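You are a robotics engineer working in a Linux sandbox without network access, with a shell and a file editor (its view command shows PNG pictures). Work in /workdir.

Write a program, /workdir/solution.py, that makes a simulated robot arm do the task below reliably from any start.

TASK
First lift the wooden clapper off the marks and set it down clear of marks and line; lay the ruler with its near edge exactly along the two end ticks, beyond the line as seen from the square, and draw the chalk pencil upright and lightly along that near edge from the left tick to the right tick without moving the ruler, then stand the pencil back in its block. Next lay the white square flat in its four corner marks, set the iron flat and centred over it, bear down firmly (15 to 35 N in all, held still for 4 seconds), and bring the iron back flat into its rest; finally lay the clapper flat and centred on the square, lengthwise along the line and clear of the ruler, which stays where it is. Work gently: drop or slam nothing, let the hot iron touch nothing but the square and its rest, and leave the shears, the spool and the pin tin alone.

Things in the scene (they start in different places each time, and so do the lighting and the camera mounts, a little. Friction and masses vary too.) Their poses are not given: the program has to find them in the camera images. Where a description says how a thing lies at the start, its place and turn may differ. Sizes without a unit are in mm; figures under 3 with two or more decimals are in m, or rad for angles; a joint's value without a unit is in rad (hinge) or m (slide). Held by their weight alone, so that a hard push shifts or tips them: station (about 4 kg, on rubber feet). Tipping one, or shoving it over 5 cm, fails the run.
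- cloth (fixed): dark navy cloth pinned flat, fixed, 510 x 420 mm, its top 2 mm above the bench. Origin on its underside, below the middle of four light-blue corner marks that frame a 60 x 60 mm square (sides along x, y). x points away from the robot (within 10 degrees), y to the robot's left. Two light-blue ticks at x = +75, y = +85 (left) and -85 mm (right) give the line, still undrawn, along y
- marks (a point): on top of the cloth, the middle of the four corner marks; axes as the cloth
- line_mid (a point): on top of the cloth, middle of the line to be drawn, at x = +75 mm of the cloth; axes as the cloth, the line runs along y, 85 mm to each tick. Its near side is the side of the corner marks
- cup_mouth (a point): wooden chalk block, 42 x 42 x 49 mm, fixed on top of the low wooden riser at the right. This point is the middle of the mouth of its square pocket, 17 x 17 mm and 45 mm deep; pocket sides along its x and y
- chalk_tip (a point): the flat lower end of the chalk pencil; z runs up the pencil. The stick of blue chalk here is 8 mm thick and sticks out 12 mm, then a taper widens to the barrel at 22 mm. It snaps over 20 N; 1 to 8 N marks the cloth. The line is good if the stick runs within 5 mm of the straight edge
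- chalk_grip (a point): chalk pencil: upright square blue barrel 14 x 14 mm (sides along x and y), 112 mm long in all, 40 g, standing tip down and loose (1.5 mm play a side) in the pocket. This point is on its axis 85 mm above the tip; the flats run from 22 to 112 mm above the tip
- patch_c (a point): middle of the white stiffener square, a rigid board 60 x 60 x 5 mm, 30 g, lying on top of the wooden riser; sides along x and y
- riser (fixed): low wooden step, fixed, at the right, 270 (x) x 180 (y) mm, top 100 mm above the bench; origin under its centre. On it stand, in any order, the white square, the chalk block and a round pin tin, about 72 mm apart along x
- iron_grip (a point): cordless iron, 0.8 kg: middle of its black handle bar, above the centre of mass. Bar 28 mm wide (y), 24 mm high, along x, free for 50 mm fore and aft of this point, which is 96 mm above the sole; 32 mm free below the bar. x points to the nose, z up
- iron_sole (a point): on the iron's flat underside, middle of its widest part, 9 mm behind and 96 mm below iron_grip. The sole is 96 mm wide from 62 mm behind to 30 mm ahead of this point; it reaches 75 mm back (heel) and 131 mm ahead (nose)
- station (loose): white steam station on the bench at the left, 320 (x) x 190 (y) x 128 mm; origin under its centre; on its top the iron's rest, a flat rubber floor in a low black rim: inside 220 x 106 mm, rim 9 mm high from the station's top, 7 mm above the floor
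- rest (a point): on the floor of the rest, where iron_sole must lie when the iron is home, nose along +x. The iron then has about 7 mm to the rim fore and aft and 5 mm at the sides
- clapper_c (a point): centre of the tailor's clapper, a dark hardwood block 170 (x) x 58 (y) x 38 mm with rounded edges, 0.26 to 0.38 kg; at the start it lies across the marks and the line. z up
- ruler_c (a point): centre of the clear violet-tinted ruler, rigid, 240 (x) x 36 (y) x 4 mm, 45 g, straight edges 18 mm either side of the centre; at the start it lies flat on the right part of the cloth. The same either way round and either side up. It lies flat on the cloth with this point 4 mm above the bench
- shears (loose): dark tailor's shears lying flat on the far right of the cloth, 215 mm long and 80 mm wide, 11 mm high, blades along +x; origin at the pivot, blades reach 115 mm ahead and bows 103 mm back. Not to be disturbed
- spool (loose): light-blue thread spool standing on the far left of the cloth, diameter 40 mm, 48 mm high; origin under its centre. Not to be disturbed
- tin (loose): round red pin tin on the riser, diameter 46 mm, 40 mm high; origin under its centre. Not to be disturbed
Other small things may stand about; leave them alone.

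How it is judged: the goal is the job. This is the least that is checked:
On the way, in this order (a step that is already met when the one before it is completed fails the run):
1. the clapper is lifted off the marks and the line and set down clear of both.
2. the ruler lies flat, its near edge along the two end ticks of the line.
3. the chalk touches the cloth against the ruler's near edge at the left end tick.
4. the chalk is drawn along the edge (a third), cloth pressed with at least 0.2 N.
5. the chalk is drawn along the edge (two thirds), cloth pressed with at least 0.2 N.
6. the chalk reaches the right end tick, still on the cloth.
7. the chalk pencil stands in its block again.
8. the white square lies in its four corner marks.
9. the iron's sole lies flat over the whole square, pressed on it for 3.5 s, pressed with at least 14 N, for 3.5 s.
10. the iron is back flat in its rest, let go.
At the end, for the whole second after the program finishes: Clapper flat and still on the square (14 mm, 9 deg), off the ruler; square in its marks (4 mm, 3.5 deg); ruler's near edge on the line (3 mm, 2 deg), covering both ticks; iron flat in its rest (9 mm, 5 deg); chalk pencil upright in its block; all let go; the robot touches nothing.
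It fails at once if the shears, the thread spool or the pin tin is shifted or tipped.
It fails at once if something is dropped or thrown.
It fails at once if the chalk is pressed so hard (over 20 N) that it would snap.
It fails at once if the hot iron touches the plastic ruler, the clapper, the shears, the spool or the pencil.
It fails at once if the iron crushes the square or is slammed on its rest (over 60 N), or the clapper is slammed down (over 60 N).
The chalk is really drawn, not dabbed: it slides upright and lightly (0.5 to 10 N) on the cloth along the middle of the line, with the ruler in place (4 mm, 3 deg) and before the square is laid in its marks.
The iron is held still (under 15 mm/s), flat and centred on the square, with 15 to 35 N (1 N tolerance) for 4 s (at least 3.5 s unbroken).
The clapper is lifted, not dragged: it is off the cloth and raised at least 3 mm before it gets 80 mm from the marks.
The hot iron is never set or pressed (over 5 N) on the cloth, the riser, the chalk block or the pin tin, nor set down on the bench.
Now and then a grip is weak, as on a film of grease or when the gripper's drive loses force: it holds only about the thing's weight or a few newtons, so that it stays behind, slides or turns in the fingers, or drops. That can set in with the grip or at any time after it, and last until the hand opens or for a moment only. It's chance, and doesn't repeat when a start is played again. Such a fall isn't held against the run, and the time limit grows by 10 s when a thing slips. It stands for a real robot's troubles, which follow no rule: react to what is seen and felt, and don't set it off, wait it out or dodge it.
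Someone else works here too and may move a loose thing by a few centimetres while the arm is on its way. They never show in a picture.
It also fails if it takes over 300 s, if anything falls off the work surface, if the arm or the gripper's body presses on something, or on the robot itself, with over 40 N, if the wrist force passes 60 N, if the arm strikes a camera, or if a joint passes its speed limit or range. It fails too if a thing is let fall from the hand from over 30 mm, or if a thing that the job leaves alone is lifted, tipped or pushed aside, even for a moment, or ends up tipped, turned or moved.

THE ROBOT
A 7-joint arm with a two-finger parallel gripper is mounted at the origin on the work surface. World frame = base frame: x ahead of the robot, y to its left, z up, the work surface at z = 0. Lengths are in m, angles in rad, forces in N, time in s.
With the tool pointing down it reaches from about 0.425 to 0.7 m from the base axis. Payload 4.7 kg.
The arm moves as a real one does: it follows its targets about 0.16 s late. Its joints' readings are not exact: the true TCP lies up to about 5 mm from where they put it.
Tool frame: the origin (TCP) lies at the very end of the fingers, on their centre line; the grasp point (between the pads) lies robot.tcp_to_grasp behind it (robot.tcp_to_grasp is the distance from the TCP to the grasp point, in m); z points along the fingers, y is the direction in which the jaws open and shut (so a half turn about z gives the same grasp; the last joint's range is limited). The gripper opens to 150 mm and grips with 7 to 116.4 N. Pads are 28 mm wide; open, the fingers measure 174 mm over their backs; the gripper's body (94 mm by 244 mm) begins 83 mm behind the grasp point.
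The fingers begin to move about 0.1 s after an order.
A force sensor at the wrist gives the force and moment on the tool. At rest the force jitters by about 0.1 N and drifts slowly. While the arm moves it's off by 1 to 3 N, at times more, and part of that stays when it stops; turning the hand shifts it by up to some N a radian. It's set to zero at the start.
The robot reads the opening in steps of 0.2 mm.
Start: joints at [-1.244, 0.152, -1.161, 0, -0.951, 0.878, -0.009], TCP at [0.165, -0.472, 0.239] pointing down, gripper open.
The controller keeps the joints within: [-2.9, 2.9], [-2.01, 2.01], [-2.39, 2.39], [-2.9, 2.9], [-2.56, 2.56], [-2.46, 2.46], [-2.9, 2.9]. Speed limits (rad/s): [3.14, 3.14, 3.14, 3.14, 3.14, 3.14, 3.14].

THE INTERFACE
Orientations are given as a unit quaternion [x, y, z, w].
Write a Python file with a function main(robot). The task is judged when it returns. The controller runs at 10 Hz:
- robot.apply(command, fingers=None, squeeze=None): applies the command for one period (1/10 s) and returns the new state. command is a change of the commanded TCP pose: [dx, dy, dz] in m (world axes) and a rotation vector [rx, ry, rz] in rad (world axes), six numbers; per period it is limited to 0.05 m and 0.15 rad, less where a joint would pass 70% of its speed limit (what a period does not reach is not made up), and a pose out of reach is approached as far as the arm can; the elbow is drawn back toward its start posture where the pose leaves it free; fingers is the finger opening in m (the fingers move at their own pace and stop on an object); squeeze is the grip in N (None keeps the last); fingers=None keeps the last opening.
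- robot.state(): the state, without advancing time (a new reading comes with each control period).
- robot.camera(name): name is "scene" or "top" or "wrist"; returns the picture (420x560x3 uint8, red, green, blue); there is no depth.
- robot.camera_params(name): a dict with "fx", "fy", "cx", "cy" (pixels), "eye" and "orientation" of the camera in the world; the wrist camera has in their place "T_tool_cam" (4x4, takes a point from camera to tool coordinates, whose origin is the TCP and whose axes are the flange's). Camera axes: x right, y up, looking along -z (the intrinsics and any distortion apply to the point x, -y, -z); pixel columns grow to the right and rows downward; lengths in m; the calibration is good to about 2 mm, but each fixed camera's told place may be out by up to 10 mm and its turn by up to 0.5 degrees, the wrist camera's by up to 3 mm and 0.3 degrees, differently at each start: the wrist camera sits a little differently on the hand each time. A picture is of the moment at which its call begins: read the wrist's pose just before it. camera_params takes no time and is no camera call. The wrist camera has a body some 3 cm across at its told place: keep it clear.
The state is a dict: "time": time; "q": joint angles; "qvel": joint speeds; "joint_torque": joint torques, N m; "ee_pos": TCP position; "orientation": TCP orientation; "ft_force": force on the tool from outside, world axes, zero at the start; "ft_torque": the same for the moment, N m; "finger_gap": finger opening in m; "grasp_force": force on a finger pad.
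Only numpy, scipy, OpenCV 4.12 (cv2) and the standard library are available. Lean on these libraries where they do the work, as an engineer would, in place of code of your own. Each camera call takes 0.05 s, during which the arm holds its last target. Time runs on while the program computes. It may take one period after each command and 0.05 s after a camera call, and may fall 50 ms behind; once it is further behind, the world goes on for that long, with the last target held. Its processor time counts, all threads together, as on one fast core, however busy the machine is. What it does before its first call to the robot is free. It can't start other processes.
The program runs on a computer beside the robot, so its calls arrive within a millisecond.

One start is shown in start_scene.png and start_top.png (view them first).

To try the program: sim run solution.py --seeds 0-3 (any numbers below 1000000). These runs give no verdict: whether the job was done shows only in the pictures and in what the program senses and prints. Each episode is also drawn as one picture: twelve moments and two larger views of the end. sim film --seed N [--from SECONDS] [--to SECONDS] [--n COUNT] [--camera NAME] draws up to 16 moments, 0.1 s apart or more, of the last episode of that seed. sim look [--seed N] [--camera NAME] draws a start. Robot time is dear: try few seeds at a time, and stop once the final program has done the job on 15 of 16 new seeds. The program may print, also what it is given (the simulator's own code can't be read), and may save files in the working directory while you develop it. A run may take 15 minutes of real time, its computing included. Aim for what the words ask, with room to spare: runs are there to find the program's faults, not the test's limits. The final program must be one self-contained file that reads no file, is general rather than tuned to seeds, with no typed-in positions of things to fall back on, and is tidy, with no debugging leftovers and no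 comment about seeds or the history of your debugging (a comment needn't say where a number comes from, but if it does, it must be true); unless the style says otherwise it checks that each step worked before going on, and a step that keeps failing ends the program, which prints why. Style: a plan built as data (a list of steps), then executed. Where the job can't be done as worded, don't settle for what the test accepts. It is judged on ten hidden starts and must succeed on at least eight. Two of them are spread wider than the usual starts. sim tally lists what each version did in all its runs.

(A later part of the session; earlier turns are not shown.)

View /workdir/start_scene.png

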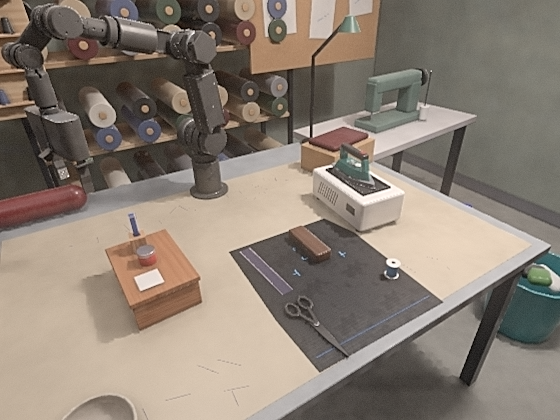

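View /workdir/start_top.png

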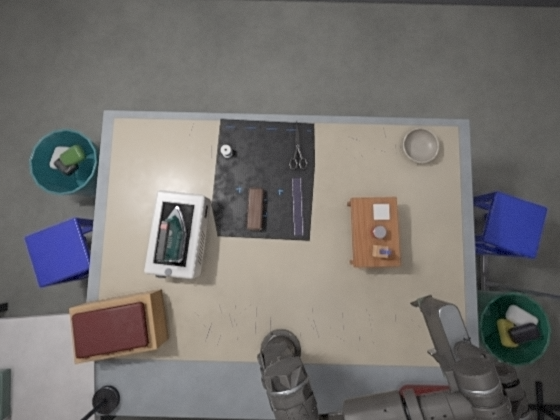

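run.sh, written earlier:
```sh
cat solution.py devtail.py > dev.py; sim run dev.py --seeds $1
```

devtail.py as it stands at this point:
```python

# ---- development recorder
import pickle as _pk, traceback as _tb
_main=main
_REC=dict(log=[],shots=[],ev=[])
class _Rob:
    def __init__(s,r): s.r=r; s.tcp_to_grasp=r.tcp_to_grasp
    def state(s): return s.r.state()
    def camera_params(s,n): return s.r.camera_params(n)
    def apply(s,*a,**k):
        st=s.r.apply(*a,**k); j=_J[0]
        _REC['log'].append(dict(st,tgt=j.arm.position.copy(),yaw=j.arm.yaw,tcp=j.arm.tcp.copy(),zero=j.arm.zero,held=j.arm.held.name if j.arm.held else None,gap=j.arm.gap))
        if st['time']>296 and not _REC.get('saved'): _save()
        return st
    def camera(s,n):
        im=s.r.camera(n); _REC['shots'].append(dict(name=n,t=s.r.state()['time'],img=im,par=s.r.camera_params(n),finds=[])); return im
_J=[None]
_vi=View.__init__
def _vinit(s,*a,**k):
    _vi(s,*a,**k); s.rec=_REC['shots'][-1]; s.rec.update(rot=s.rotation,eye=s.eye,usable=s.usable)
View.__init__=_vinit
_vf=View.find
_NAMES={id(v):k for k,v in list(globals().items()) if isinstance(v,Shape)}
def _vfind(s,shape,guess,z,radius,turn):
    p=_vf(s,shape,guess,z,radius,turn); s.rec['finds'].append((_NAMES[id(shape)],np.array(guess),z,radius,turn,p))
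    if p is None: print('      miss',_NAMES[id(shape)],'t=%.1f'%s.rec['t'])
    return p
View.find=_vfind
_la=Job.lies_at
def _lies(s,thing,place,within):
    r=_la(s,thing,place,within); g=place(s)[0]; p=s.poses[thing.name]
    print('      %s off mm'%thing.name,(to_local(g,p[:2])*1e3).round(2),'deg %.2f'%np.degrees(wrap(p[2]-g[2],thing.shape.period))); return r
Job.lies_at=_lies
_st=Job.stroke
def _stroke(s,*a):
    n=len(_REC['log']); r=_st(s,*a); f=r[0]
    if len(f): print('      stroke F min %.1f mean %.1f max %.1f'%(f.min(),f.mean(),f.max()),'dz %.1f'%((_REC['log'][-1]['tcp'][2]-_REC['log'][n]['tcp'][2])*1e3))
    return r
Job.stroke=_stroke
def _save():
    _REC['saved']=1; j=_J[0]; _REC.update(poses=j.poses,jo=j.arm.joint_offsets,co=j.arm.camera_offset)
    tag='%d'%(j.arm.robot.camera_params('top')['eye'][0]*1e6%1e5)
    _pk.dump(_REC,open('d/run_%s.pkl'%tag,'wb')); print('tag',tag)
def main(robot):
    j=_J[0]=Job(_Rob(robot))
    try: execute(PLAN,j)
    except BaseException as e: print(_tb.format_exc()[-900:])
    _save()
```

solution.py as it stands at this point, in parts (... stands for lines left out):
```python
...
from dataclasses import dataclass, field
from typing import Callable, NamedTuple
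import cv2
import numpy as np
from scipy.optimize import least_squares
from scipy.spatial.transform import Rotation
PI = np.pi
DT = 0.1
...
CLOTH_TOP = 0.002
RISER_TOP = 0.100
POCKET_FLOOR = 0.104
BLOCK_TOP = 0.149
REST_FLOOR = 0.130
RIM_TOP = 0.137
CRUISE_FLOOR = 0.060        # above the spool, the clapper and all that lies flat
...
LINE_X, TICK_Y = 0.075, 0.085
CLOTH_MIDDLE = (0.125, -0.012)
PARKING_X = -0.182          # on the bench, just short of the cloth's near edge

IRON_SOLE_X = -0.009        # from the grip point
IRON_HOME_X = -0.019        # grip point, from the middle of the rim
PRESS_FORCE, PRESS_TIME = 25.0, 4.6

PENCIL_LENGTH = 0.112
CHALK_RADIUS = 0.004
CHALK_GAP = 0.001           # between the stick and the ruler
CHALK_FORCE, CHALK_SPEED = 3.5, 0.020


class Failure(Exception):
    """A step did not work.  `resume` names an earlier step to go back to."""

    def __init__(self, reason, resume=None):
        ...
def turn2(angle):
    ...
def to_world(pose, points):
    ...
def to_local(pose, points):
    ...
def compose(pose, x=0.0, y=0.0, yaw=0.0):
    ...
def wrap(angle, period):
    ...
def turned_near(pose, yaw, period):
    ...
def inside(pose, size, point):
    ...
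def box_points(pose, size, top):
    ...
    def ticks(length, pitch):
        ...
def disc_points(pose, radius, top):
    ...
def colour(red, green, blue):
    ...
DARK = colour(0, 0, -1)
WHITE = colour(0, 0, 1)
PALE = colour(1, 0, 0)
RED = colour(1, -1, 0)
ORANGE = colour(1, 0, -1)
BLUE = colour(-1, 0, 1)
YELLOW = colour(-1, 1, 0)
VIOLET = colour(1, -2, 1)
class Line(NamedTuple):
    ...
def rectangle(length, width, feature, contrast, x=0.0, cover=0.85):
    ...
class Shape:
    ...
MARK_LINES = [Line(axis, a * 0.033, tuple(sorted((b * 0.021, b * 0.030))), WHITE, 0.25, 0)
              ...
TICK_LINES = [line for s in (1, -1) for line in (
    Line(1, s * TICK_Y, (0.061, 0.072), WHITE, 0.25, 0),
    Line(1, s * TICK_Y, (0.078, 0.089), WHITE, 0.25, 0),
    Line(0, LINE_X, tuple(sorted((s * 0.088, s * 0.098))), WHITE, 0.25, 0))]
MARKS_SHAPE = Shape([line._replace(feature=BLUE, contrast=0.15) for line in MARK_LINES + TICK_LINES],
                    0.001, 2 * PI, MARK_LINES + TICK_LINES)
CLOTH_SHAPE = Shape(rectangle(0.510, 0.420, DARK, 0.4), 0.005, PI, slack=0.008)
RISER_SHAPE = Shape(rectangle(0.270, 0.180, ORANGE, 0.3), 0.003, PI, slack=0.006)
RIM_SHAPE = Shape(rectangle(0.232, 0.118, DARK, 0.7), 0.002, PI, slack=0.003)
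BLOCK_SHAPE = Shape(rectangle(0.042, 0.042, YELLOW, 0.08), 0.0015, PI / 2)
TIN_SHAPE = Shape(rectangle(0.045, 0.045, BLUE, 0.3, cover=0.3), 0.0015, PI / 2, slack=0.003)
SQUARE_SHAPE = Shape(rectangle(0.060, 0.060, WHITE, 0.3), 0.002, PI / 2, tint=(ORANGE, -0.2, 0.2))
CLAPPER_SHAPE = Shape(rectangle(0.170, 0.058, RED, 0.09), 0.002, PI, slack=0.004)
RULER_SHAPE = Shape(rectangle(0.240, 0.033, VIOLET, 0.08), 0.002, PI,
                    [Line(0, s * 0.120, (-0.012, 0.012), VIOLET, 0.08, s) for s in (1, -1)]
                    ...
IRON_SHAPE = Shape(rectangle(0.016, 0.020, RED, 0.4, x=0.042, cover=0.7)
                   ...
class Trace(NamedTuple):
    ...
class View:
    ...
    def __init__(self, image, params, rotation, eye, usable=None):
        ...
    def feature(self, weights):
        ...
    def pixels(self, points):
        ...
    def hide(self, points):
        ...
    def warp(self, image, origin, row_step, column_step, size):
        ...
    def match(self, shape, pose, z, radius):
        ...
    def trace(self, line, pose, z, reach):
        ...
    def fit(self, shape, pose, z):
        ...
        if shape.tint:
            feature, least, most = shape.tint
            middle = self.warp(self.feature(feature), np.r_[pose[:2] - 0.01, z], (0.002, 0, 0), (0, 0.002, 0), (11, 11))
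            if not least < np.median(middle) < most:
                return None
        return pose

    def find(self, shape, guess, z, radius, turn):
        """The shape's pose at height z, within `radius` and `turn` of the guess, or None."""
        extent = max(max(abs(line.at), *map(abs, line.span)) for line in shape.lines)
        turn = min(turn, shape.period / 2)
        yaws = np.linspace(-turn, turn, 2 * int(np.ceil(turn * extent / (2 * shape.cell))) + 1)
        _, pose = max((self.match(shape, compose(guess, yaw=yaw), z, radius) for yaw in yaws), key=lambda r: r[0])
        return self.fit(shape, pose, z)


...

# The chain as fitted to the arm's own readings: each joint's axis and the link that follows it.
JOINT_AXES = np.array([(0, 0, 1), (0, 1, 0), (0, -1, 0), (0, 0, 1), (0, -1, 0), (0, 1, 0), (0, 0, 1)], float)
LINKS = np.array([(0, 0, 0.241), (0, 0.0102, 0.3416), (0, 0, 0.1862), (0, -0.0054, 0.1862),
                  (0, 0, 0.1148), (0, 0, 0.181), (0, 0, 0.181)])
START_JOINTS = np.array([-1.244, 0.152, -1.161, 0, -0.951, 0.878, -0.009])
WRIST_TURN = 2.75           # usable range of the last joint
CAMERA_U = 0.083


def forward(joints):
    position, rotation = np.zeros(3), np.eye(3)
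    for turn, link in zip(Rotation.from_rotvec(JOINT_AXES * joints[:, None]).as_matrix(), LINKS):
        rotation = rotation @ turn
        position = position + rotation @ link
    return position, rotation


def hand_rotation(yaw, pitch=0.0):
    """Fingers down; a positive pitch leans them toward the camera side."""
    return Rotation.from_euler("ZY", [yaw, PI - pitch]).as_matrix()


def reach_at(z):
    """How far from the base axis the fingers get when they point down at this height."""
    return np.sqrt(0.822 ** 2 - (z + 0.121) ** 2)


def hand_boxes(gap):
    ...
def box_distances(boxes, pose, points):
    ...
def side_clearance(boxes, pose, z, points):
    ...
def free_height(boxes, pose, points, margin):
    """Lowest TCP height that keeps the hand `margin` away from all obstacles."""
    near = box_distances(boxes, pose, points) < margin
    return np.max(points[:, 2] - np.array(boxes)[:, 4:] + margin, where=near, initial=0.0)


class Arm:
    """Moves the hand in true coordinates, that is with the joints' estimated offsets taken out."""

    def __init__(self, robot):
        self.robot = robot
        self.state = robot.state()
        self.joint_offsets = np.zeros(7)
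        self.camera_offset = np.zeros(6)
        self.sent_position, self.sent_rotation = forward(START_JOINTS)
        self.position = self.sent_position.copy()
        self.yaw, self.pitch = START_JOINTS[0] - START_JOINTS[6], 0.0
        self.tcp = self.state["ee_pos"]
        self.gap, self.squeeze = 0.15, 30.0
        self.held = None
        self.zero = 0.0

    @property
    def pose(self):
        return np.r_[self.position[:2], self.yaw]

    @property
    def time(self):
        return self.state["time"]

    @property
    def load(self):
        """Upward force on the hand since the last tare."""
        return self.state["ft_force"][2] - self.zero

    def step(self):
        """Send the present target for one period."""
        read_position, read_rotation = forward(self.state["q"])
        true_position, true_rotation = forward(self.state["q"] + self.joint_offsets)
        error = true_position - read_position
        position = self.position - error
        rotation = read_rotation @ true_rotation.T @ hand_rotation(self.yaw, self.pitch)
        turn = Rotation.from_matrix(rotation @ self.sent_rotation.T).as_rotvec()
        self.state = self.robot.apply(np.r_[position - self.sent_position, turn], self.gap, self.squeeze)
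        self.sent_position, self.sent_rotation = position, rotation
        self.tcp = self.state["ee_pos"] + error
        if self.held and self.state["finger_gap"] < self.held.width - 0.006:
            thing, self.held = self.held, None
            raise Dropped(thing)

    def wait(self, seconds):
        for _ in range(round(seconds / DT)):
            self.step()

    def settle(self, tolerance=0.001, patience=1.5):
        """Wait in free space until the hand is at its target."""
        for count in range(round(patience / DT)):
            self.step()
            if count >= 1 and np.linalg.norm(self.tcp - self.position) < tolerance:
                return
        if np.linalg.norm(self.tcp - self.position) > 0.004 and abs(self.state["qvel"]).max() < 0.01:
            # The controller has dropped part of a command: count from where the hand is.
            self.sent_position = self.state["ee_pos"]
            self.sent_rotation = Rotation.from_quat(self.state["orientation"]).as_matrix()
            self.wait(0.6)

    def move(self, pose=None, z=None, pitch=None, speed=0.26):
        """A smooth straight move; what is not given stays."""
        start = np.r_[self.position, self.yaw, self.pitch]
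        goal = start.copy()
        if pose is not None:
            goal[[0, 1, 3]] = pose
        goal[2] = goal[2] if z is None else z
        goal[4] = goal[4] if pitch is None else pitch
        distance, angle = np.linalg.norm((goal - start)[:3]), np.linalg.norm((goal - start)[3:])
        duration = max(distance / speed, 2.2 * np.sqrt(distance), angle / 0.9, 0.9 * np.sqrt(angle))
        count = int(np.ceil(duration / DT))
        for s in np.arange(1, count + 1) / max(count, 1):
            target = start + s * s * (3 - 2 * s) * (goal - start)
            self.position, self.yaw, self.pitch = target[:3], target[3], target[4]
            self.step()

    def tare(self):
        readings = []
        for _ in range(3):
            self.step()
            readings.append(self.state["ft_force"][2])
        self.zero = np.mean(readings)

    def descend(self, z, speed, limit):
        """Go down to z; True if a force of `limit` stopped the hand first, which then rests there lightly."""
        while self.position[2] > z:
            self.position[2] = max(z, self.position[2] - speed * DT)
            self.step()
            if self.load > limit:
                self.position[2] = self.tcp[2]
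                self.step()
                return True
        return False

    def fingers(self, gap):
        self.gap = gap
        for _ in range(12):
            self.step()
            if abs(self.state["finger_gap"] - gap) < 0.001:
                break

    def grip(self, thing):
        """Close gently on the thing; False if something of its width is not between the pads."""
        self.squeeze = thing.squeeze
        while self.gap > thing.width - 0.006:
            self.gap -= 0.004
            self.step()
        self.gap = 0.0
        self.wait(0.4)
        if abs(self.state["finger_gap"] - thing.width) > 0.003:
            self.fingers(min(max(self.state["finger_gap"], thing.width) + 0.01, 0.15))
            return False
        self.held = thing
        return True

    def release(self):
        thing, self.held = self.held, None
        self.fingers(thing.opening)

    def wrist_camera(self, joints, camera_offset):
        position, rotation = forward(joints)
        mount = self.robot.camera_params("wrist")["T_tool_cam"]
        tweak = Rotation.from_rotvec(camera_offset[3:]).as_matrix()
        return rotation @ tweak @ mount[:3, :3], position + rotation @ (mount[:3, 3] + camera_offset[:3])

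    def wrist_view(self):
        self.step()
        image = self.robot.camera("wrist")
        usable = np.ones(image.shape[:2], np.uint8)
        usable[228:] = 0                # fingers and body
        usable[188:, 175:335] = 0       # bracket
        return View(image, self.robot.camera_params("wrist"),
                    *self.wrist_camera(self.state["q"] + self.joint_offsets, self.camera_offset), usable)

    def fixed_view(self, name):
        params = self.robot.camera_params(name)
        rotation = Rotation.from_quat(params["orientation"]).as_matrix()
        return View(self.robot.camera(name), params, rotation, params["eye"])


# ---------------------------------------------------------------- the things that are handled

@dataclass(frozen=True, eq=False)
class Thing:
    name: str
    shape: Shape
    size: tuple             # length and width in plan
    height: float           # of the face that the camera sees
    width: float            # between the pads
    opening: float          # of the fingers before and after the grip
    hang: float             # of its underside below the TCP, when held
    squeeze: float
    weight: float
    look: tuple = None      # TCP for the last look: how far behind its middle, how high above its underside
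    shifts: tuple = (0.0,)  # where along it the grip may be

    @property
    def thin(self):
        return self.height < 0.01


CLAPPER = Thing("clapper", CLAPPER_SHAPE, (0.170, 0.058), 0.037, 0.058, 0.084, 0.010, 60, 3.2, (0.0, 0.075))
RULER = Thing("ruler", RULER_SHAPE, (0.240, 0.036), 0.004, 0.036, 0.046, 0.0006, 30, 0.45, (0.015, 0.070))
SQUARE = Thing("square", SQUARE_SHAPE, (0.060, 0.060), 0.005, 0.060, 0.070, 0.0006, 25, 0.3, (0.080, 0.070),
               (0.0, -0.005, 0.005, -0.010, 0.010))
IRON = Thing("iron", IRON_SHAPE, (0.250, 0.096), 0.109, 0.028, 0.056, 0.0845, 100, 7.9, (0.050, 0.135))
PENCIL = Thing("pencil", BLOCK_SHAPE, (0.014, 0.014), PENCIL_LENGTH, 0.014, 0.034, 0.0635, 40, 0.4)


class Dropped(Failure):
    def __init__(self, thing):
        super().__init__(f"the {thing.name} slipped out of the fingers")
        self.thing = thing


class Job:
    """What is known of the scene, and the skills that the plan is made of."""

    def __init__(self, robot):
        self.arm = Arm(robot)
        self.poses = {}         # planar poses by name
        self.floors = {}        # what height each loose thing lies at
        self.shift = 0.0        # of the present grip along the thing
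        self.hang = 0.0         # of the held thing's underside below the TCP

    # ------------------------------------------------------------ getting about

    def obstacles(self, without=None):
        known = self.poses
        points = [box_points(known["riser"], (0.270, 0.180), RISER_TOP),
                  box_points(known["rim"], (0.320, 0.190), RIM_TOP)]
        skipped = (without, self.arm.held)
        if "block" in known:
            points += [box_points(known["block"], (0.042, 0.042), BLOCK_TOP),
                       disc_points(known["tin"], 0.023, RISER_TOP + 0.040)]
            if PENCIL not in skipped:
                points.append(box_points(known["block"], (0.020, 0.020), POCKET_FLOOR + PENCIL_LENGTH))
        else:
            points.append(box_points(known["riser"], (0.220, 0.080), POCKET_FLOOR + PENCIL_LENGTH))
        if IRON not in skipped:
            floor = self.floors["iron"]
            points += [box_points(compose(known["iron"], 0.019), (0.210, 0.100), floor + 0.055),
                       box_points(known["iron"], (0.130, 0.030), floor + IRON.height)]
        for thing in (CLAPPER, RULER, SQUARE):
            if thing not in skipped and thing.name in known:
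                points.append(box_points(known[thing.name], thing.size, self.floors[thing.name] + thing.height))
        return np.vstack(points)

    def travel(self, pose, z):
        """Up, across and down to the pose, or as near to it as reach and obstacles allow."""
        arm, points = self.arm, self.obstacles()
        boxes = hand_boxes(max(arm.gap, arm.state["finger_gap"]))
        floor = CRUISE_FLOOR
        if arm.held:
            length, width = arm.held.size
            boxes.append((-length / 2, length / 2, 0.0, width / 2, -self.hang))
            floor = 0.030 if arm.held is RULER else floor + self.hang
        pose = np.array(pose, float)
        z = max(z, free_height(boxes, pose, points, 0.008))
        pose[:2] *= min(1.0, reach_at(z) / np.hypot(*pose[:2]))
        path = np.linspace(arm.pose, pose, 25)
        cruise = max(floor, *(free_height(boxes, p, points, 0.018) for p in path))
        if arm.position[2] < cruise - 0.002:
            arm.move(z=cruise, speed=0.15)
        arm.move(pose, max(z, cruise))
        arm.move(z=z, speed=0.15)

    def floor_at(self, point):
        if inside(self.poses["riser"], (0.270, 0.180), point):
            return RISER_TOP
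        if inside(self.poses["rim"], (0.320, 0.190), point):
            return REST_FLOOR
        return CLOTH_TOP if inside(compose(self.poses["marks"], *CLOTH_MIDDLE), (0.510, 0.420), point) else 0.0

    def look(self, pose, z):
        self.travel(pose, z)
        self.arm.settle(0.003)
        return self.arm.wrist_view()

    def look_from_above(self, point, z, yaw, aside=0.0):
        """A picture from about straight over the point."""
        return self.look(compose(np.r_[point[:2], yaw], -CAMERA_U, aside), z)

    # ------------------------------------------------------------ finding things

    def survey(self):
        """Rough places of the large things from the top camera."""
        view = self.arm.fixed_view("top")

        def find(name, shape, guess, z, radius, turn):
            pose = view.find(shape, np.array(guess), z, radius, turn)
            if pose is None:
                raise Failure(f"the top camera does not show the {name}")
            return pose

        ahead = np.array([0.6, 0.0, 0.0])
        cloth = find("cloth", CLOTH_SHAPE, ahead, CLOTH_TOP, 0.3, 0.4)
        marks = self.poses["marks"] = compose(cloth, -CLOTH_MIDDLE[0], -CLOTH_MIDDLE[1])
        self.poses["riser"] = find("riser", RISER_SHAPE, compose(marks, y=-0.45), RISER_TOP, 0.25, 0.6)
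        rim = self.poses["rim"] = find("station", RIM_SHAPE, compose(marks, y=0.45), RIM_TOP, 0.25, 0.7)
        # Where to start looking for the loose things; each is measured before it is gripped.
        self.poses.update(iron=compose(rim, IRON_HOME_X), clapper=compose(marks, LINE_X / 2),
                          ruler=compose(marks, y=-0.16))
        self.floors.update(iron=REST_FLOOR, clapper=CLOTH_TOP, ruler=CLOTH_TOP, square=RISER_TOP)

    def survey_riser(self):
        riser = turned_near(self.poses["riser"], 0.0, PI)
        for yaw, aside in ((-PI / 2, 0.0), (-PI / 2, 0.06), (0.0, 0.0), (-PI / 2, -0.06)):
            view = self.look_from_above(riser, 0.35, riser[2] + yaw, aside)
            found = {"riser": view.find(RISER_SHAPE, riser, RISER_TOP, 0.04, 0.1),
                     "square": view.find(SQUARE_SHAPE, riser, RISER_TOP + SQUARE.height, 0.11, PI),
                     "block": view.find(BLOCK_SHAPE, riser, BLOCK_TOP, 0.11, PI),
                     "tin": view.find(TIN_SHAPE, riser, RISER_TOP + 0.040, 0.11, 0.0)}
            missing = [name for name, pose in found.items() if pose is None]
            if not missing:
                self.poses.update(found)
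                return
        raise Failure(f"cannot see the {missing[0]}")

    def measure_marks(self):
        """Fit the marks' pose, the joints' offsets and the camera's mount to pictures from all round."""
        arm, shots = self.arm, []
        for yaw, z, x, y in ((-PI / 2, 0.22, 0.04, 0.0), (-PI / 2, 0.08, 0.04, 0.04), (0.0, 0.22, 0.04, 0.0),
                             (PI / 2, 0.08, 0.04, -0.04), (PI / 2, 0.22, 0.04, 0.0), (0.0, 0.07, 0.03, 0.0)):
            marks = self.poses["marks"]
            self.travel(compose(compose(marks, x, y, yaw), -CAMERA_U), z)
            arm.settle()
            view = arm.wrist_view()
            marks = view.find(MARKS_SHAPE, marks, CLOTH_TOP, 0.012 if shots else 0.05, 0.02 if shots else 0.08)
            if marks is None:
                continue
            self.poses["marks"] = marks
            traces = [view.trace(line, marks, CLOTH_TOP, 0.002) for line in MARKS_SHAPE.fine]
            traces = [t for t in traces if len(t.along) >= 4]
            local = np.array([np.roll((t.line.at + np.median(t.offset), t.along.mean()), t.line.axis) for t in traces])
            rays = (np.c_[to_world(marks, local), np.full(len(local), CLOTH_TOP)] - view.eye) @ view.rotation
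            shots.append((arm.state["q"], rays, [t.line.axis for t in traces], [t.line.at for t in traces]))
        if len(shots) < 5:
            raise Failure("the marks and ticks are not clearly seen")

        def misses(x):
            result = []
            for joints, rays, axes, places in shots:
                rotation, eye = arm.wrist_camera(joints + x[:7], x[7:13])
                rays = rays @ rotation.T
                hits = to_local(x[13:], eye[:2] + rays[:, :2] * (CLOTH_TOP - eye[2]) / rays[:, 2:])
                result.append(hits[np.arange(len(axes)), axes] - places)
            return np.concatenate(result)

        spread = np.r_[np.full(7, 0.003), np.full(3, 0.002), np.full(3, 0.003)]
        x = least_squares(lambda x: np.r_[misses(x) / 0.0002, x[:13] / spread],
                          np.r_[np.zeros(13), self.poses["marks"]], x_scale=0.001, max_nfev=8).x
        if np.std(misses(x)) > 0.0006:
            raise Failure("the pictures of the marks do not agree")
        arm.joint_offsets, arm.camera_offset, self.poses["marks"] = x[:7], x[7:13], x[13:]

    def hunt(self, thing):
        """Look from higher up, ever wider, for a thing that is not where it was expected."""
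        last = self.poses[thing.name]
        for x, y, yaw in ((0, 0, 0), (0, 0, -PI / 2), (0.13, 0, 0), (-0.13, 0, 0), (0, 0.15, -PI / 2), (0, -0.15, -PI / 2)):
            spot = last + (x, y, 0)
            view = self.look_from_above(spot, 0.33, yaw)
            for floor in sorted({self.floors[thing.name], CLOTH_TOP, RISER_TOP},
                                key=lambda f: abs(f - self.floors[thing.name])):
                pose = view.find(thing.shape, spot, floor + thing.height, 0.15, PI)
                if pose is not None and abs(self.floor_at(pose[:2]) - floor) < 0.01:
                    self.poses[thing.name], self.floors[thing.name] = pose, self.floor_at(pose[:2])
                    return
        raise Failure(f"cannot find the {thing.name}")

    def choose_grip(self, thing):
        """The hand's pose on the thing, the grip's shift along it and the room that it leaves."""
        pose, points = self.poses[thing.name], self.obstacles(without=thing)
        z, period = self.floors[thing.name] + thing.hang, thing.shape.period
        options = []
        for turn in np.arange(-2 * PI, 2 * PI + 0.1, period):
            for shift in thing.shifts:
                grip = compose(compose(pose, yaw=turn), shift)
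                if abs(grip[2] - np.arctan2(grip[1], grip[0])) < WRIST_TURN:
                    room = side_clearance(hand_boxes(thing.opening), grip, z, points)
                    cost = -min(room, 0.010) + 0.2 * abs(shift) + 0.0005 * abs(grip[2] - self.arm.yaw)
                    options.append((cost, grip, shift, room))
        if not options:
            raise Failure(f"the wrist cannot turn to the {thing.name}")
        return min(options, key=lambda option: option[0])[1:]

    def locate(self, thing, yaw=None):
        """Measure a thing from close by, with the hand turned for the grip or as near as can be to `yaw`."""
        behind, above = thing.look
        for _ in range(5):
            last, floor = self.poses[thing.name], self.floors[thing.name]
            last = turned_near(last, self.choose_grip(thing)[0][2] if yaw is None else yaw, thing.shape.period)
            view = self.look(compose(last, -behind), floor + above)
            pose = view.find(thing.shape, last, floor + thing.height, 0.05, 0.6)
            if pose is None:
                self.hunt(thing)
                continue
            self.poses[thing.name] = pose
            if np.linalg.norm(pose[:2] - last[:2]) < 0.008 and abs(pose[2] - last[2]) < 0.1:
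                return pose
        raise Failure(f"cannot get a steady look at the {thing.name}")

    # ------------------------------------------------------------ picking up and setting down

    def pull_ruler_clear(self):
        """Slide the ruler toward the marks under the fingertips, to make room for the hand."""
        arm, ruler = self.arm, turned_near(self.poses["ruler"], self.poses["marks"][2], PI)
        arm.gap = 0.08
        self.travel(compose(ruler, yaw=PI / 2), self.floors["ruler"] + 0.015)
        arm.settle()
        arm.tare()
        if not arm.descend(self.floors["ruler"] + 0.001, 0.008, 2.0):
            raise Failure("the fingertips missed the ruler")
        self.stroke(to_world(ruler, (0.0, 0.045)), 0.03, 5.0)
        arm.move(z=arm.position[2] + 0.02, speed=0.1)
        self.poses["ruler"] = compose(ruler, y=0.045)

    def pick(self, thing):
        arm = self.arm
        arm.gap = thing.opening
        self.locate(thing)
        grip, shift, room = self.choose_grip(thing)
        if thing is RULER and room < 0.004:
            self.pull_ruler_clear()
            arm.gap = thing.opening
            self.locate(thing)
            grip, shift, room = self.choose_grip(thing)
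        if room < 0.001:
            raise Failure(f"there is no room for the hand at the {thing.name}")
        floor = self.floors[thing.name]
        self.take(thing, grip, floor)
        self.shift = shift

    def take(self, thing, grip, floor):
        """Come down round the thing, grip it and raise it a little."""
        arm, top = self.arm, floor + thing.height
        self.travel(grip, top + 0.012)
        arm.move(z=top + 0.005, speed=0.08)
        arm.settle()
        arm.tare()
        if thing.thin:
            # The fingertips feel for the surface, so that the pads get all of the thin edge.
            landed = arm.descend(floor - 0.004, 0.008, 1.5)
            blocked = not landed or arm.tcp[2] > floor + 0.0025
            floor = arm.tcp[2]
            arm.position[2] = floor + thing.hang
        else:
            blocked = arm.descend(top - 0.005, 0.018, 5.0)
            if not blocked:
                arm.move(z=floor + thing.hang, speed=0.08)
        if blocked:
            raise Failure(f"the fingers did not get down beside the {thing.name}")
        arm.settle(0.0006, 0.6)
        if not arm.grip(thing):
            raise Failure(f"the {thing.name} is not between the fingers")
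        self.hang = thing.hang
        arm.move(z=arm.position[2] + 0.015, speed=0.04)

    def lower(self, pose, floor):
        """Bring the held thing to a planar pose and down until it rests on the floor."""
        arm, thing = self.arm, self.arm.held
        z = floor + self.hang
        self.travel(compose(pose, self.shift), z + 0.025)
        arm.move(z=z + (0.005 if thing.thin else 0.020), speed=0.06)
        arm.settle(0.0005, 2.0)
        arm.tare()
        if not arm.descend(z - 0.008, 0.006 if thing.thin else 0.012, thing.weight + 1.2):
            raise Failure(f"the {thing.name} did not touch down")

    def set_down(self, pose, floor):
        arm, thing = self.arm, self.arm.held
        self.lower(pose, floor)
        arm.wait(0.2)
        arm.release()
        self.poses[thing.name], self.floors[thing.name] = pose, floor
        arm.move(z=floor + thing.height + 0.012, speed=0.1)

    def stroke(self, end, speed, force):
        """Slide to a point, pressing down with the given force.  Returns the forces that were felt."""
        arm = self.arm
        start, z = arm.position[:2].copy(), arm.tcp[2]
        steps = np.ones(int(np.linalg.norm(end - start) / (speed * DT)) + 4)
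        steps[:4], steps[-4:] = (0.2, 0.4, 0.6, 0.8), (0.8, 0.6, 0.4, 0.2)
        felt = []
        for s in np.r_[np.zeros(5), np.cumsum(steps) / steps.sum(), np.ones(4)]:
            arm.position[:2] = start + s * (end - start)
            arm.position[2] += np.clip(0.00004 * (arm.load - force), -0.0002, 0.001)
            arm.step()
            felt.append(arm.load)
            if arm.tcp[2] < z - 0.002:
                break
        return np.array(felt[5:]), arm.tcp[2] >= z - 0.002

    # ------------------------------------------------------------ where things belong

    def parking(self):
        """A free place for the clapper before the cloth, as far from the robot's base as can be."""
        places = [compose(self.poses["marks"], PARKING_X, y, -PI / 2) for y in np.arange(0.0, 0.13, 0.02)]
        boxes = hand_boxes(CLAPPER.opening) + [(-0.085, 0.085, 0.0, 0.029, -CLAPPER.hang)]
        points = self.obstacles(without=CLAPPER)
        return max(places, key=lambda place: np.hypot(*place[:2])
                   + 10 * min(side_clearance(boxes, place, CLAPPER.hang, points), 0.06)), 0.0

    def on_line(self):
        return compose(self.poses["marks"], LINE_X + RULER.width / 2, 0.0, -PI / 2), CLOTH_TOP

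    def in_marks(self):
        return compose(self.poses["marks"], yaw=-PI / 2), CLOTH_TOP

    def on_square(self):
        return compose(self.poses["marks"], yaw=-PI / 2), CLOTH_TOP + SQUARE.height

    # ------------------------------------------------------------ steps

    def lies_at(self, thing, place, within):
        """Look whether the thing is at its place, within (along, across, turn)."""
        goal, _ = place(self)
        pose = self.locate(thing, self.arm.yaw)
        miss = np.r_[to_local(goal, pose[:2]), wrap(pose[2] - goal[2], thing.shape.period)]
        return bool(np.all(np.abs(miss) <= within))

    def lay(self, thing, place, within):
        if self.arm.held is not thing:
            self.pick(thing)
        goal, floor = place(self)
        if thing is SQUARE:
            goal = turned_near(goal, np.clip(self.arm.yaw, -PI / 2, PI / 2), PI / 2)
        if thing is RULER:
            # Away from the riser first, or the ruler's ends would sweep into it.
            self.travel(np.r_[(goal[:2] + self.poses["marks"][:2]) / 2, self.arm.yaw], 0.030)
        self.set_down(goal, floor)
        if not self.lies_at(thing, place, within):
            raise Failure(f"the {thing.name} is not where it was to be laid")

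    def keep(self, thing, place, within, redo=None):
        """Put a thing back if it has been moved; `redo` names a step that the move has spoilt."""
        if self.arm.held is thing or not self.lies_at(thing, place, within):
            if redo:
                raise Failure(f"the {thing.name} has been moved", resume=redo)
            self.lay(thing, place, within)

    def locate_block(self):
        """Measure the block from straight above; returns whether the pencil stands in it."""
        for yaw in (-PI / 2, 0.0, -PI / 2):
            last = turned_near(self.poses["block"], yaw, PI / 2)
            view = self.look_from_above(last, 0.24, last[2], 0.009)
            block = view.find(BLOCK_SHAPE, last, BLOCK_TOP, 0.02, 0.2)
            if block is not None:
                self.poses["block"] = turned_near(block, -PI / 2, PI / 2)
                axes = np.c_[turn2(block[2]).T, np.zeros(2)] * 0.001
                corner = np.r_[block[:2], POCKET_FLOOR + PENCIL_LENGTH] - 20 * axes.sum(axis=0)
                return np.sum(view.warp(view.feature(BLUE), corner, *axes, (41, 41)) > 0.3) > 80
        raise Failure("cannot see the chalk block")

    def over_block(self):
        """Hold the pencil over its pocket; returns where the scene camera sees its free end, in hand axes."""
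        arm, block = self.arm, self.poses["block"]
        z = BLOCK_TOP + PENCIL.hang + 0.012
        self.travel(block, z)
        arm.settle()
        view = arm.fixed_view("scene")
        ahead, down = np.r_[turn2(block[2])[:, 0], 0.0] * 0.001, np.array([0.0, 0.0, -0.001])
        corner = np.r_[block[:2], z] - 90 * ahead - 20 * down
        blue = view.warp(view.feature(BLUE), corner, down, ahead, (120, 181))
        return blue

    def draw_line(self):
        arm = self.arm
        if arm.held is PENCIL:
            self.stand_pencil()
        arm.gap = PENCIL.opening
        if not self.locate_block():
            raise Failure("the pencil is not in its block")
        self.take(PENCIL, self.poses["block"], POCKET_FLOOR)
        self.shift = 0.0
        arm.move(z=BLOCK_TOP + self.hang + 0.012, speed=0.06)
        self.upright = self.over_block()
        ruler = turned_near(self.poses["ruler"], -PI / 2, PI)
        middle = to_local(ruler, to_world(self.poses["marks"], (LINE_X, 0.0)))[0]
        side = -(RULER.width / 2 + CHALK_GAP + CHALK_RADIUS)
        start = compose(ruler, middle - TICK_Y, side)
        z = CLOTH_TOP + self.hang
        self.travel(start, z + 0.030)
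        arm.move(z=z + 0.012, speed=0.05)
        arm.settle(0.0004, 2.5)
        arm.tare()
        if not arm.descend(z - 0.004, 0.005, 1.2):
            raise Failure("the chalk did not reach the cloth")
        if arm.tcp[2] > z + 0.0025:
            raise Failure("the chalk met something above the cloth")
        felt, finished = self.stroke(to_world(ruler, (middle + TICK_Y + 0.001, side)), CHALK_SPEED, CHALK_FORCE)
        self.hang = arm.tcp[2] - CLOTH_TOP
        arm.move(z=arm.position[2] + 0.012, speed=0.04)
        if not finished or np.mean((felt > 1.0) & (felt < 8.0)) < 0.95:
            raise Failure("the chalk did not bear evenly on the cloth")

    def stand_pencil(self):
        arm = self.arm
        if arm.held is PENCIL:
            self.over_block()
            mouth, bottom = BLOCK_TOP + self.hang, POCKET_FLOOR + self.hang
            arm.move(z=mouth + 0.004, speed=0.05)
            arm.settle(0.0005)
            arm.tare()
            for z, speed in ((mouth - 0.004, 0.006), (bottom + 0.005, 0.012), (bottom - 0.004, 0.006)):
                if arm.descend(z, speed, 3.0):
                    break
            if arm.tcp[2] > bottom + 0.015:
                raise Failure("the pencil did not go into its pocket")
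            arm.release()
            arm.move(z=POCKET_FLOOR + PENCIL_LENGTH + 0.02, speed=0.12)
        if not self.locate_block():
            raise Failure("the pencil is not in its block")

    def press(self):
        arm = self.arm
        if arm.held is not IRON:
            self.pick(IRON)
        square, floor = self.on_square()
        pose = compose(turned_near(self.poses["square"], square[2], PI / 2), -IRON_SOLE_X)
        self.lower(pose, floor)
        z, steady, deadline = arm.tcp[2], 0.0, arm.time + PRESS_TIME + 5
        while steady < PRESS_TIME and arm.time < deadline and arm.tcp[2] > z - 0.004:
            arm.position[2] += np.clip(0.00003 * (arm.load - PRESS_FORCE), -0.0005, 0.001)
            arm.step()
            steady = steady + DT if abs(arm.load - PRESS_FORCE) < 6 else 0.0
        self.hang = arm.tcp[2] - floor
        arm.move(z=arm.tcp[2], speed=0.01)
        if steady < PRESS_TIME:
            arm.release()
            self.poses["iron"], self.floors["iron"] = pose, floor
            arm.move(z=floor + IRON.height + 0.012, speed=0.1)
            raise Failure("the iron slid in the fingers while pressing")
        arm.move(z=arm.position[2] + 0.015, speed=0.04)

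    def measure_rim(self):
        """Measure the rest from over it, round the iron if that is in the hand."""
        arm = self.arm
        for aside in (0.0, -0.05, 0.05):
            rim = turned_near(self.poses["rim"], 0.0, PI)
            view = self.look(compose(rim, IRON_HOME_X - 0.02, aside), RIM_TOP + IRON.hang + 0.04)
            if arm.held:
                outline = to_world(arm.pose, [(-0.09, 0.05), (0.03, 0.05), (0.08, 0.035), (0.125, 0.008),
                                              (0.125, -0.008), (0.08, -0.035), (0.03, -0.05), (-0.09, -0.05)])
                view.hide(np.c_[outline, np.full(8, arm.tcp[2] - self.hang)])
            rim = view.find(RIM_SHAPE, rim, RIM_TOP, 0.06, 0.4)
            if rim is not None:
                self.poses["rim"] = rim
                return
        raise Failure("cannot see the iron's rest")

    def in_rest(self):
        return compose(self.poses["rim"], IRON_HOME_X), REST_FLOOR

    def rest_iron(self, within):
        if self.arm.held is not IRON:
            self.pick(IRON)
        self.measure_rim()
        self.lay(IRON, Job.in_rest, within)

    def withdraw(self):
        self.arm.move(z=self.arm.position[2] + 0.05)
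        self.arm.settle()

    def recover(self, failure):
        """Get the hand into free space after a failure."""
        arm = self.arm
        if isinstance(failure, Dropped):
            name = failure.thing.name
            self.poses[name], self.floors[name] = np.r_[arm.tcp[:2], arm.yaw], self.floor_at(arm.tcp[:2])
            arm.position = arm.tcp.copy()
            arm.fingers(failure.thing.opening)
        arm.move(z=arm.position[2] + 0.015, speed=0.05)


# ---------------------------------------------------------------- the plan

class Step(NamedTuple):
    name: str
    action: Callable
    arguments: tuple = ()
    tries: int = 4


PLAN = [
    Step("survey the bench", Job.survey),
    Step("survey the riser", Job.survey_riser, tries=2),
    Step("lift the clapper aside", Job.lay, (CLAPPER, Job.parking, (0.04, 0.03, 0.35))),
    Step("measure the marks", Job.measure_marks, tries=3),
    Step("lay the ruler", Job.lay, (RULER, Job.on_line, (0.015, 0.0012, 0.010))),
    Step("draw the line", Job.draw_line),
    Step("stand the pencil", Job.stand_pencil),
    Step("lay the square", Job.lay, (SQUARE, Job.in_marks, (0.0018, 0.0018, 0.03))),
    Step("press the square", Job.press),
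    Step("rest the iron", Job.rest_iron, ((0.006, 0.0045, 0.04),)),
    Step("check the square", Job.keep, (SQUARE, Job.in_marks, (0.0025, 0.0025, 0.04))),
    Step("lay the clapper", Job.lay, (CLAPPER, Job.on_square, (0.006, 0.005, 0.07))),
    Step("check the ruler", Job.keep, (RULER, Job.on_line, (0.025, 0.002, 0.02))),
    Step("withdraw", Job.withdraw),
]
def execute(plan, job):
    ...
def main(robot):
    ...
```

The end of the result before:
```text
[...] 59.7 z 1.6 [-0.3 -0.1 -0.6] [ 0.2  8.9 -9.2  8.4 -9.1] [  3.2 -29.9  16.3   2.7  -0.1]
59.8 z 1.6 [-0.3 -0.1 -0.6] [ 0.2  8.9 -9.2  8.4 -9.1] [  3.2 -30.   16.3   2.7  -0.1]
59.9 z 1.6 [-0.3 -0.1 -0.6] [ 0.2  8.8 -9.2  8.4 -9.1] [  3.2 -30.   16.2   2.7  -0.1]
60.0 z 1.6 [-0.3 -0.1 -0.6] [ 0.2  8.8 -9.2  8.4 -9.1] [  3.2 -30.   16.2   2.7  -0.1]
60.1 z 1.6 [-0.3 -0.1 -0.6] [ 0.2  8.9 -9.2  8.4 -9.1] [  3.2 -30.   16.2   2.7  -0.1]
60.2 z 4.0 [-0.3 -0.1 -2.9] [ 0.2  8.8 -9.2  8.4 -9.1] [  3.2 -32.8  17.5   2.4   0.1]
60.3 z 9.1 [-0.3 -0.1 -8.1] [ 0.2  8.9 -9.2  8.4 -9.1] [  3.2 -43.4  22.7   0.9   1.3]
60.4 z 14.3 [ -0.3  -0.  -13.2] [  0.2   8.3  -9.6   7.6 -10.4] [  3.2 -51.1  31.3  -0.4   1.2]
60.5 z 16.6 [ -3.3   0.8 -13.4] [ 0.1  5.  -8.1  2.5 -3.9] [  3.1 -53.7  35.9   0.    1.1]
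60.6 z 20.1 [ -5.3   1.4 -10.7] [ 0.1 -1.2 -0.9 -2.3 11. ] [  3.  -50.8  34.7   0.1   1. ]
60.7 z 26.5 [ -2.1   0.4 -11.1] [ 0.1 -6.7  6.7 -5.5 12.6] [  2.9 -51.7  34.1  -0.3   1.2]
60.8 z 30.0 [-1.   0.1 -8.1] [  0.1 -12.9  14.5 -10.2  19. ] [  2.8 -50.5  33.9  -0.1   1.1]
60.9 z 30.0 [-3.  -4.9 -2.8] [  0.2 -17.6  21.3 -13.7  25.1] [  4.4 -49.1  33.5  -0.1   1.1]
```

```bash
cd /workdir; cat > ed.py <<'E'
class Ed:
    def __init__(s): s.t=open('solution.py').read()
    def r(s,a,b):
        assert s.t.count(a)==1,(s.t.count(a),a); s.t=s.t.replace(a,b)
    def between(s,a,b,new):
        assert s.t.count(a)==1,(s.t.count(a),a); i=s.t.index(a); j=s.t.index(b,i+1); s.t=s.t[:i]+new+s.t[j:]
    def save(s): open('solution.py','w').write(s.t)
E
python3 - <<'E'
from ed import Ed
e=Ed()
e.between('def hand_rotation','def reach_at','''def hand_rotation(yaw, tilt):
    """Fingers down, then leant by the horizontal rotation vector `tilt`."""
    return (Rotation.from_rotvec([*tilt, 0.0]) * Rotation.from_euler("ZY", [yaw, PI])).as_matrix()


''')
e.r("CAMERA_U = 0.083\n","CAMERA_U = 0.083\nHAND_LENGTH = 0.362         # from the last pitch joint to the TCP\n")
e.r('''    """Moves the hand in true coordinates, that is with the joints' estimated offsets taken out."""
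''','''    """Moves the hand in true coordinates, that is with the joints' estimated offsets taken out.

    A joint that turns back sticks for a while, which throws the hand some millimetres off its path.
    So the fine moves keep every joint going one way, and a lift starts slowly.
    """
''')
e.r("self.yaw, self.pitch = START_JOINTS[0] - START_JOINTS[6], 0.0","self.yaw, self.tilt = START_JOINTS[0] - START_JOINTS[6], np.zeros(2)")
e.r("hand_rotation(self.yaw, self.pitch)","hand_rotation(self.yaw, self.tilt)")
e.between("    def move(self","    def fingers",'''    def move(self, pose=None, z=None, tilt=None, speed=0.26):
        """A smooth straight move; what is not given stays."""
        start = np.r_[self.position, self.yaw, self.tilt]
        goal = start.copy()
        for value, place in ((pose, [0, 1, 3]), (z, 2), (tilt, [4, 5])):
            if value is not None:
                goal[place] = value
        distance, angle = np.linalg.norm((goal - start)[:3]), np.linalg.norm((goal - start)[3:])
        duration = max(distance / speed, 2.2 * np.sqrt(distance), angle / 0.9, 0.9 * np.sqrt(angle))
        count = int(np.ceil(duration / DT))
        for s in np.arange(1, count + 1) / max(count, 1):
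            target = start + s * s * (3 - 2 * s) * (goal - start)
            self.position, self.yaw, self.tilt = target[:3], target[3], target[4:]
            self.step()

    def steady(self):
        """Settle on the spot and take the force there as zero."""
        self.settle(0.0007, 2.0)
        readings = []
        for _ in range(3):
            self.step()
            readings.append(self.state["ft_force"][2])
        self.zero = np.mean(readings)

    def descend(self, stages, limit):
        """Go down without a halt through (height, speed) stages.

        True if a force of `limit` (more while going fast) stopped the hand first.
        """
        speed = 0.0
        for z, wanted in stages:
            while self.position[2] > z:
                braking = np.sqrt(0.12 * (self.position[2] - z)) + 0.006
                speed = min(wanted, speed + 0.012, braking if wanted > 0.02 else wanted)
                self.position[2] = max(z, self.position[2] - speed * DT)
                self.step()
                if self.load > limit + (3.0 if wanted > 0.02 else 0.0):
                    self.position[2] = self.tcp[2]
                    self.step()
                    return True
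        return False

    def lift(self, z):
        """Straight up to z, slowly until the joints have come unstuck."""
        start = self.tcp[2]
        while self.tcp[2] < start + 0.002 and self.position[2] < start + 0.02:
            self.position[2] += 0.014 * DT
            self.step()
        self.move(z=max(z, self.position[2]), speed=0.08)

    def bear(self, force):
        """One period of pressing down with the given force; returns the change of height."""
        change = np.clip(0.00004 * (self.load - force), -0.0005, 0.0005)
        self.position[2] += change
        self.step()
        return change

''')
e.r("self.fingers(thing.opening)\n\n    def wrist_camera","self.fingers(thing.width + 0.026)\n\n    def wrist_camera")
e.r("# of the fingers before and after the grip","# of the fingers before the grip")
e.r("0.046, 0.0006, 30","0.046, 0.0011, 30");e.r("0.070, 0.0006, 25","0.070, 0.0014, 25")
e.r('''        self.poses.update(iron=compose(rim, IRON_HOME_X), clapper=compose(marks, LINE_X / 2),
                          ruler=compose(marks, y=-0.16))
''','''        self.poses["iron"] = compose(rim, IRON_HOME_X)
''')
e.r("        # Where to start looking for the loose things; each is measured before it is gripped.\n","")
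e.r('''            found = {"riser"''','''            pencil = view.blob(BLUE, 0.3, riser, PENCIL_TOP, 0.13)
            found = {"riser"''')
e.r('''view.find(BLOCK_SHAPE, riser, BLOCK_TOP, 0.11, PI),''','''None if pencil is None else view.find(BLOCK_SHAPE, pencil, BLOCK_TOP, 0.02, PI),''')
e.r('''    def measure_marks(self):''','''    def survey_cloth(self):
        marks = self.poses["marks"]
        for x, y in ((0.02, -0.06), (0.05, -0.12), (-0.02, 0.0)):
            view = self.look_from_above(compose(marks, x, y), 0.33, marks[2])
            for thing in (CLAPPER, RULER):
                pose = view.find(thing.shape, compose(marks, x, y), CLOTH_TOP + thing.height, 0.16, 0.9)
                if pose is not None:
                    self.poses[thing.name] = pose
            if "clapper" in self.poses and "ruler" in self.poses:
                return
        raise Failure("cannot see both the clapper and the ruler")

    def measure_marks(self):''')
e.r('''to pictures from all round."""''','''to pictures and a touch."""''')
e.r('''are not clearly seen")
''','''are not clearly seen")
        arm.gap = 0.04
        self.travel(self.poses["marks"], 0.025)
        arm.steady()
        if not arm.descend([(0.011, 0.03), (-0.008, 0.008)], 1.5):
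            raise Failure("the fingertips did not find the cloth")
        touch = arm.state["q"]
        arm.lift(0.02)
''')
e.r("return np.concatenate(result)","return np.r_[np.concatenate(result), 2 * (forward(touch + x[:7])[0][2] - CLOTH_TOP)]")
e.r('''    def find(self, shape''','''    def blob(self, feature, least, guess, z, radius):
        """Pose (with the guess's yaw) of the largest patch above `least` near the guess, or None."""
        cell, n = 0.001, int(radius / 0.001)
        grid = (np.r_[guess[:2] - n * cell, z], (cell, 0, 0), (0, cell, 0), (2 * n + 1, 2 * n + 1))
        mask = (self.warp(self.feature(feature), *grid) > least) * self.warp(self.usable, *grid)
        count, _, stats, middles = cv2.connectedComponentsWithStats(mask)
        if count < 2 or stats[1:, cv2.CC_STAT_AREA].max() < 60:
            return None
        return np.r_[guess[:2] + (middles[1 + np.argmax(stats[1:, cv2.CC_STAT_AREA])][::-1] - n) * cell, guess[2]]

    def find(self, shape''')
e.between("        arm.gap = 0.08\n","    def pick(",'''        floor = self.floors["ruler"]
        arm.gap = 0.08
        self.travel(compose(ruler, yaw=PI / 2), floor + 0.018)
        arm.steady()
        if not arm.descend([(floor + 0.001, 0.008)], 2.0):
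            raise Failure("the fingertips missed the ruler")
        for y in np.linspace(0.0, 0.045, 20):
            arm.position[:2] = to_world(ruler, (0.0, y))
            arm.bear(4.0)
        arm.lift(floor + 0.02)
        self.poses["ruler"] = compose(ruler, y=0.042)

''')
e.between("        self.travel(grip, top + 0.012)","    # ------------------------------------------------------------ where",'''        z = floor + thing.hang
        self.travel(grip, top + 0.014)
        arm.steady()
        if thing.thin:
            stopped = arm.descend([(z, 0.012)], 2.0)
        else:
            stopped = arm.descend([(top - 0.005, 0.018), (z + 0.004, 0.06), (z, 0.012)], 5.0)
        if stopped and arm.tcp[2] > z + 0.0015:
            raise Failure(f"the fingers did not get down beside the {thing.name}")
        arm.wait(0.2)
        if not arm.grip(thing):
            raise Failure(f"the {thing.name} is not between the fingers")
        self.hang = thing.hang
        arm.lift(z + 0.015)

    def lower(self, pose, floor):
        """Bring the held thing to a planar pose and down until it rests on the floor."""
        arm, thing = self.arm, self.arm.held
        z = floor + self.hang
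        self.travel(compose(pose, self.shift), z + (0.020 if thing.thin else 0.028))
        arm.steady()
        if not arm.descend([(z + 0.006, 0.015), (z - 0.010, 0.007)], 0.7 * thing.weight + 1.2):
            raise Failure(f"the {thing.name} did not touch down")

    def set_down(self, pose, floor):
        arm, thing = self.arm, self.arm.held
        self.lower(pose, floor)
        arm.release()
        self.poses[thing.name], self.floors[thing.name] = pose, floor
        arm.lift(floor + thing.height + 0.012)

    def stroke(self, line, length):
        """Land the chalk at the pose `line` and draw it along that pose's x axis.

        The hand leans over slowly about the tip, a few degrees in all, so that the wrist moves steadily away
        from the base: then no joint turns back, and force and path stay smooth.
        """
        arm, lever = self.arm, HAND_LENGTH + self.hang
        landing, sinking, creep, outward = 0.009, 0.003, 0.0015, 0.003
        run_in = landing / sinking
        duration = run_in + length / CHALK_SPEED + 1.0
        radius = np.mean([np.hypot(*to_world(line, (x, 0.0))) for x in np.linspace(0.0, length, 9)])
        radius -= outward * (run_in + duration) / 2

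        def aim(along, across, height):
            tip = to_world(line, (along, across))
            away = tip / np.hypot(*tip)
            lean = (radius - np.hypot(*tip)) / lever
            return (np.r_[tip + away * self.hang * np.sin(lean), height + self.hang * np.cos(lean)],
                    lean * np.array([-away[1], away[0]]))

        def tip():
            return arm.tcp + self.hang * forward(arm.state["q"] + arm.joint_offsets)[1][:, 2]

        along, across, height = -creep * run_in, 0.0, CLOTH_TOP + 0.024
        position, tilt = aim(along, across, height)
        self.travel(np.r_[position[:2], line[2]], position[2] + 0.01)
        arm.move(z=position[2], tilt=tilt)
        arm.steady()
        touched = arm.descend([(position[2] - 0.024 + landing, 0.010)], 2.0)
        height = CLOTH_TOP + landing
        while not touched and height > CLOTH_TOP - 0.004:
            along, height, radius = along + creep * DT, height - sinking * DT, radius + outward * DT
            arm.position, arm.tilt = aim(along, across, height)
            arm.step()
            touched = arm.load > 1.0
        level = tip()[2]
        if not touched or level > CLOTH_TOP + 0.003:
            raise Failure("the chalk did not meet the cloth where it should")

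        speed, felt = creep, []
        while (place := to_local(line, tip()[:2]))[0] < length:
            speed = min(speed + 0.003, CHALK_SPEED, 0.004 + 2.0 * max(length - along, 0.0))
            along, radius = along + speed * DT, radius + outward * DT
            across = np.clip(across - 0.12 * place[1], -0.003, 0.003)
            arm.position, arm.tilt = aim(along, across, height)
            height += arm.bear(CHALK_FORCE)
            felt.append(arm.load)
            if tip()[2] < level - 0.002 or along > length + 0.015:
                self.hang -= level - tip()[2]
                raise Failure("the pencil slid in the fingers")
        arm.position[:2] = aim(along, across - 0.003, height)[0][:2]
        arm.lift(arm.position[2] + 0.015)
        arm.move(tilt=(0.0, 0.0))
        if np.mean((np.array(felt) > 1.0) & (np.array(felt) < 8.0)) < 0.93:
            raise Failure("the chalk did not bear evenly on the cloth")

''')
e.between("                axes = np.c_[turn2(block[2]).T",'        raise Failure("cannot see the chalk','''                return view.blob(BLUE, 0.3, block, PENCIL_TOP, 0.02) is not None
''')
e.between("        start = compose(ruler, middle","    def stand_pencil",'''        self.stroke(compose(ruler, middle - TICK_Y, side), 2 * TICK_Y)

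''')
e.between("            arm.move(z=mouth + 0.004","            if arm.tcp[2] > bottom",'''            arm.steady()
            arm.descend([(mouth - 0.004, 0.007), (bottom + 0.005, 0.014), (bottom - 0.005, 0.006)], 3.0)
''')
e.r("arm.move(z=POCKET_FLOOR + PENCIL_LENGTH + 0.02, speed=0.12)","arm.lift(PENCIL_TOP + 0.02)")
e.r("        arm.move(z=BLOCK_TOP + self.hang + 0.012, speed=0.06)\n","        arm.move(z=BLOCK_TOP + self.hang + 0.012, speed=0.05)\n")
e.t=e.t.replace("POCKET_FLOOR + PENCIL_LENGTH","PENCIL_TOP")
e.r("PENCIL_LENGTH = 0.112\n","PENCIL_LENGTH = 0.112\nPENCIL_TOP = POCKET_FLOOR + PENCIL_LENGTH\n")
e.r('''            arm.position[2] += np.clip(0.00003 * (arm.load - PRESS_FORCE), -0.0005, 0.001)
            arm.step()
''','''            arm.bear(PRESS_FORCE)
''')
e.r("        arm.move(z=arm.tcp[2], speed=0.01)\n","")
e.r("            arm.release()\n            self.poses[\"iron\"]","            arm.position[2] = arm.tcp[2]\n            arm.release()\n            self.poses[\"iron\"]")
e.r("arm.move(z=floor + IRON.height + 0.012, speed=0.1)","arm.lift(floor + IRON.height + 0.012)")
e.r("        arm.move(z=arm.position[2] + 0.015, speed=0.04)\n\n    def measure_rim","        arm.lift(arm.tcp[2] + 0.015)\n\n    def measure_rim")
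e.r("        arm.move(z=arm.position[2] + 0.015, speed=0.05)\n","        arm.lift(arm.tcp[2] + 0.015)\n        arm.move(tilt=(0.0, 0.0))\n")
e.r('''    Step("lift the clapper''','''    Step("survey the cloth", Job.survey_cloth, tries=2),
    Step("lift the clapper''')
e.save()
s=open('devtail.py').read()
i=s.index('def _stroke');j=s.index('Job.stroke=')
s=s[:i]+'''def _stroke(s,line,length):
    n=len(_REC['log']); h=s.hang
    try: _st(s,line,length)
    finally:
        T=[];F=[]
        for l in _REC['log'][n:]:
            p,r=forward(l['q']+s.arm.joint_offsets); t=p+h*r[:,2]; T.append(np.r_[to_local(line,t[:2]),t[2],np.degrees(np.arccos(-r[2,2]))*1e-3]*1e3);F.append(l['ft_force'][2]-s.arm.zero)
        T=np.array(T);F=np.array(F);_REC['ev'].append((T,F));k=np.where((F>1)&(T[:,2]<5))[0]
        if len(k)>6:
            T=T[k[0]:k[-1]+1];F=F[k[0]:k[-1]+1]
            print('      stroke along %.1f..%.1f across %.2f..%.2f z %.1f..%.1f lean %.1f F %.1f %.1f %.1f'%(T[0,0],T[-1,0],T[:,1].min(),T[:,1].max(),T[:,2].min(),T[:,2].max(),T[:,3].max(),F[2:-2].min(),F.mean(),F.max()))
'''+s[j:]
open('devtail.py','w').write(s)
E
sh run.sh 2
```

```text
seed 2: ran (182.84 s, 1.74 s of it while the program computed)
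  peaks (forces smoothed over 0.04 s; joint_speed as a share of its limit): {'wrist_N': 20.22, 'joint_speed': 0.52}
  printed:
      0.0 s  survey the bench: done
      2.5 s  survey the riser: done
      4.6 s  survey the cloth: done
          clapper off mm [ 0.31 -1.45] deg -0.26
     20.2 s  lift the clapper aside: done
     39.1 s  measure the marks: done
          ruler off mm [ 0.87 -0.17] deg 0.02
     65.6 s  lay the ruler: done
          stroke along -0.3..170.8 across -0.51..1.91 z 2.8..3.0 lean 3.0 F 2.4 3.4 4.3
     95.9 s  draw the line: done
    108.2 s  stand the pencil: done
          square off mm [ 0.37 -0.25] deg -0.12
    124.2 s  lay the square: done
    148.0 s  press the square: done
          iron off mm [ 0.19 -0.09] deg -0.11
    157.8 s  rest the iron: done
          square off mm [ 0.45 -0.34] deg -0.10
    161.2 s  check the square: done
          clapper off mm [-0.73 -0.13] deg -0.11
    179.2 s  lay the clapper: done
          ruler off mm [0.8  0.28] deg -0.34
    180.4 s  check the ruler: done
    181.4 s  withdraw: done
    The job is done.
    tag 45409
seed 2 drawn, picture: /workdir/pics/film_6_2.png
1 run
```

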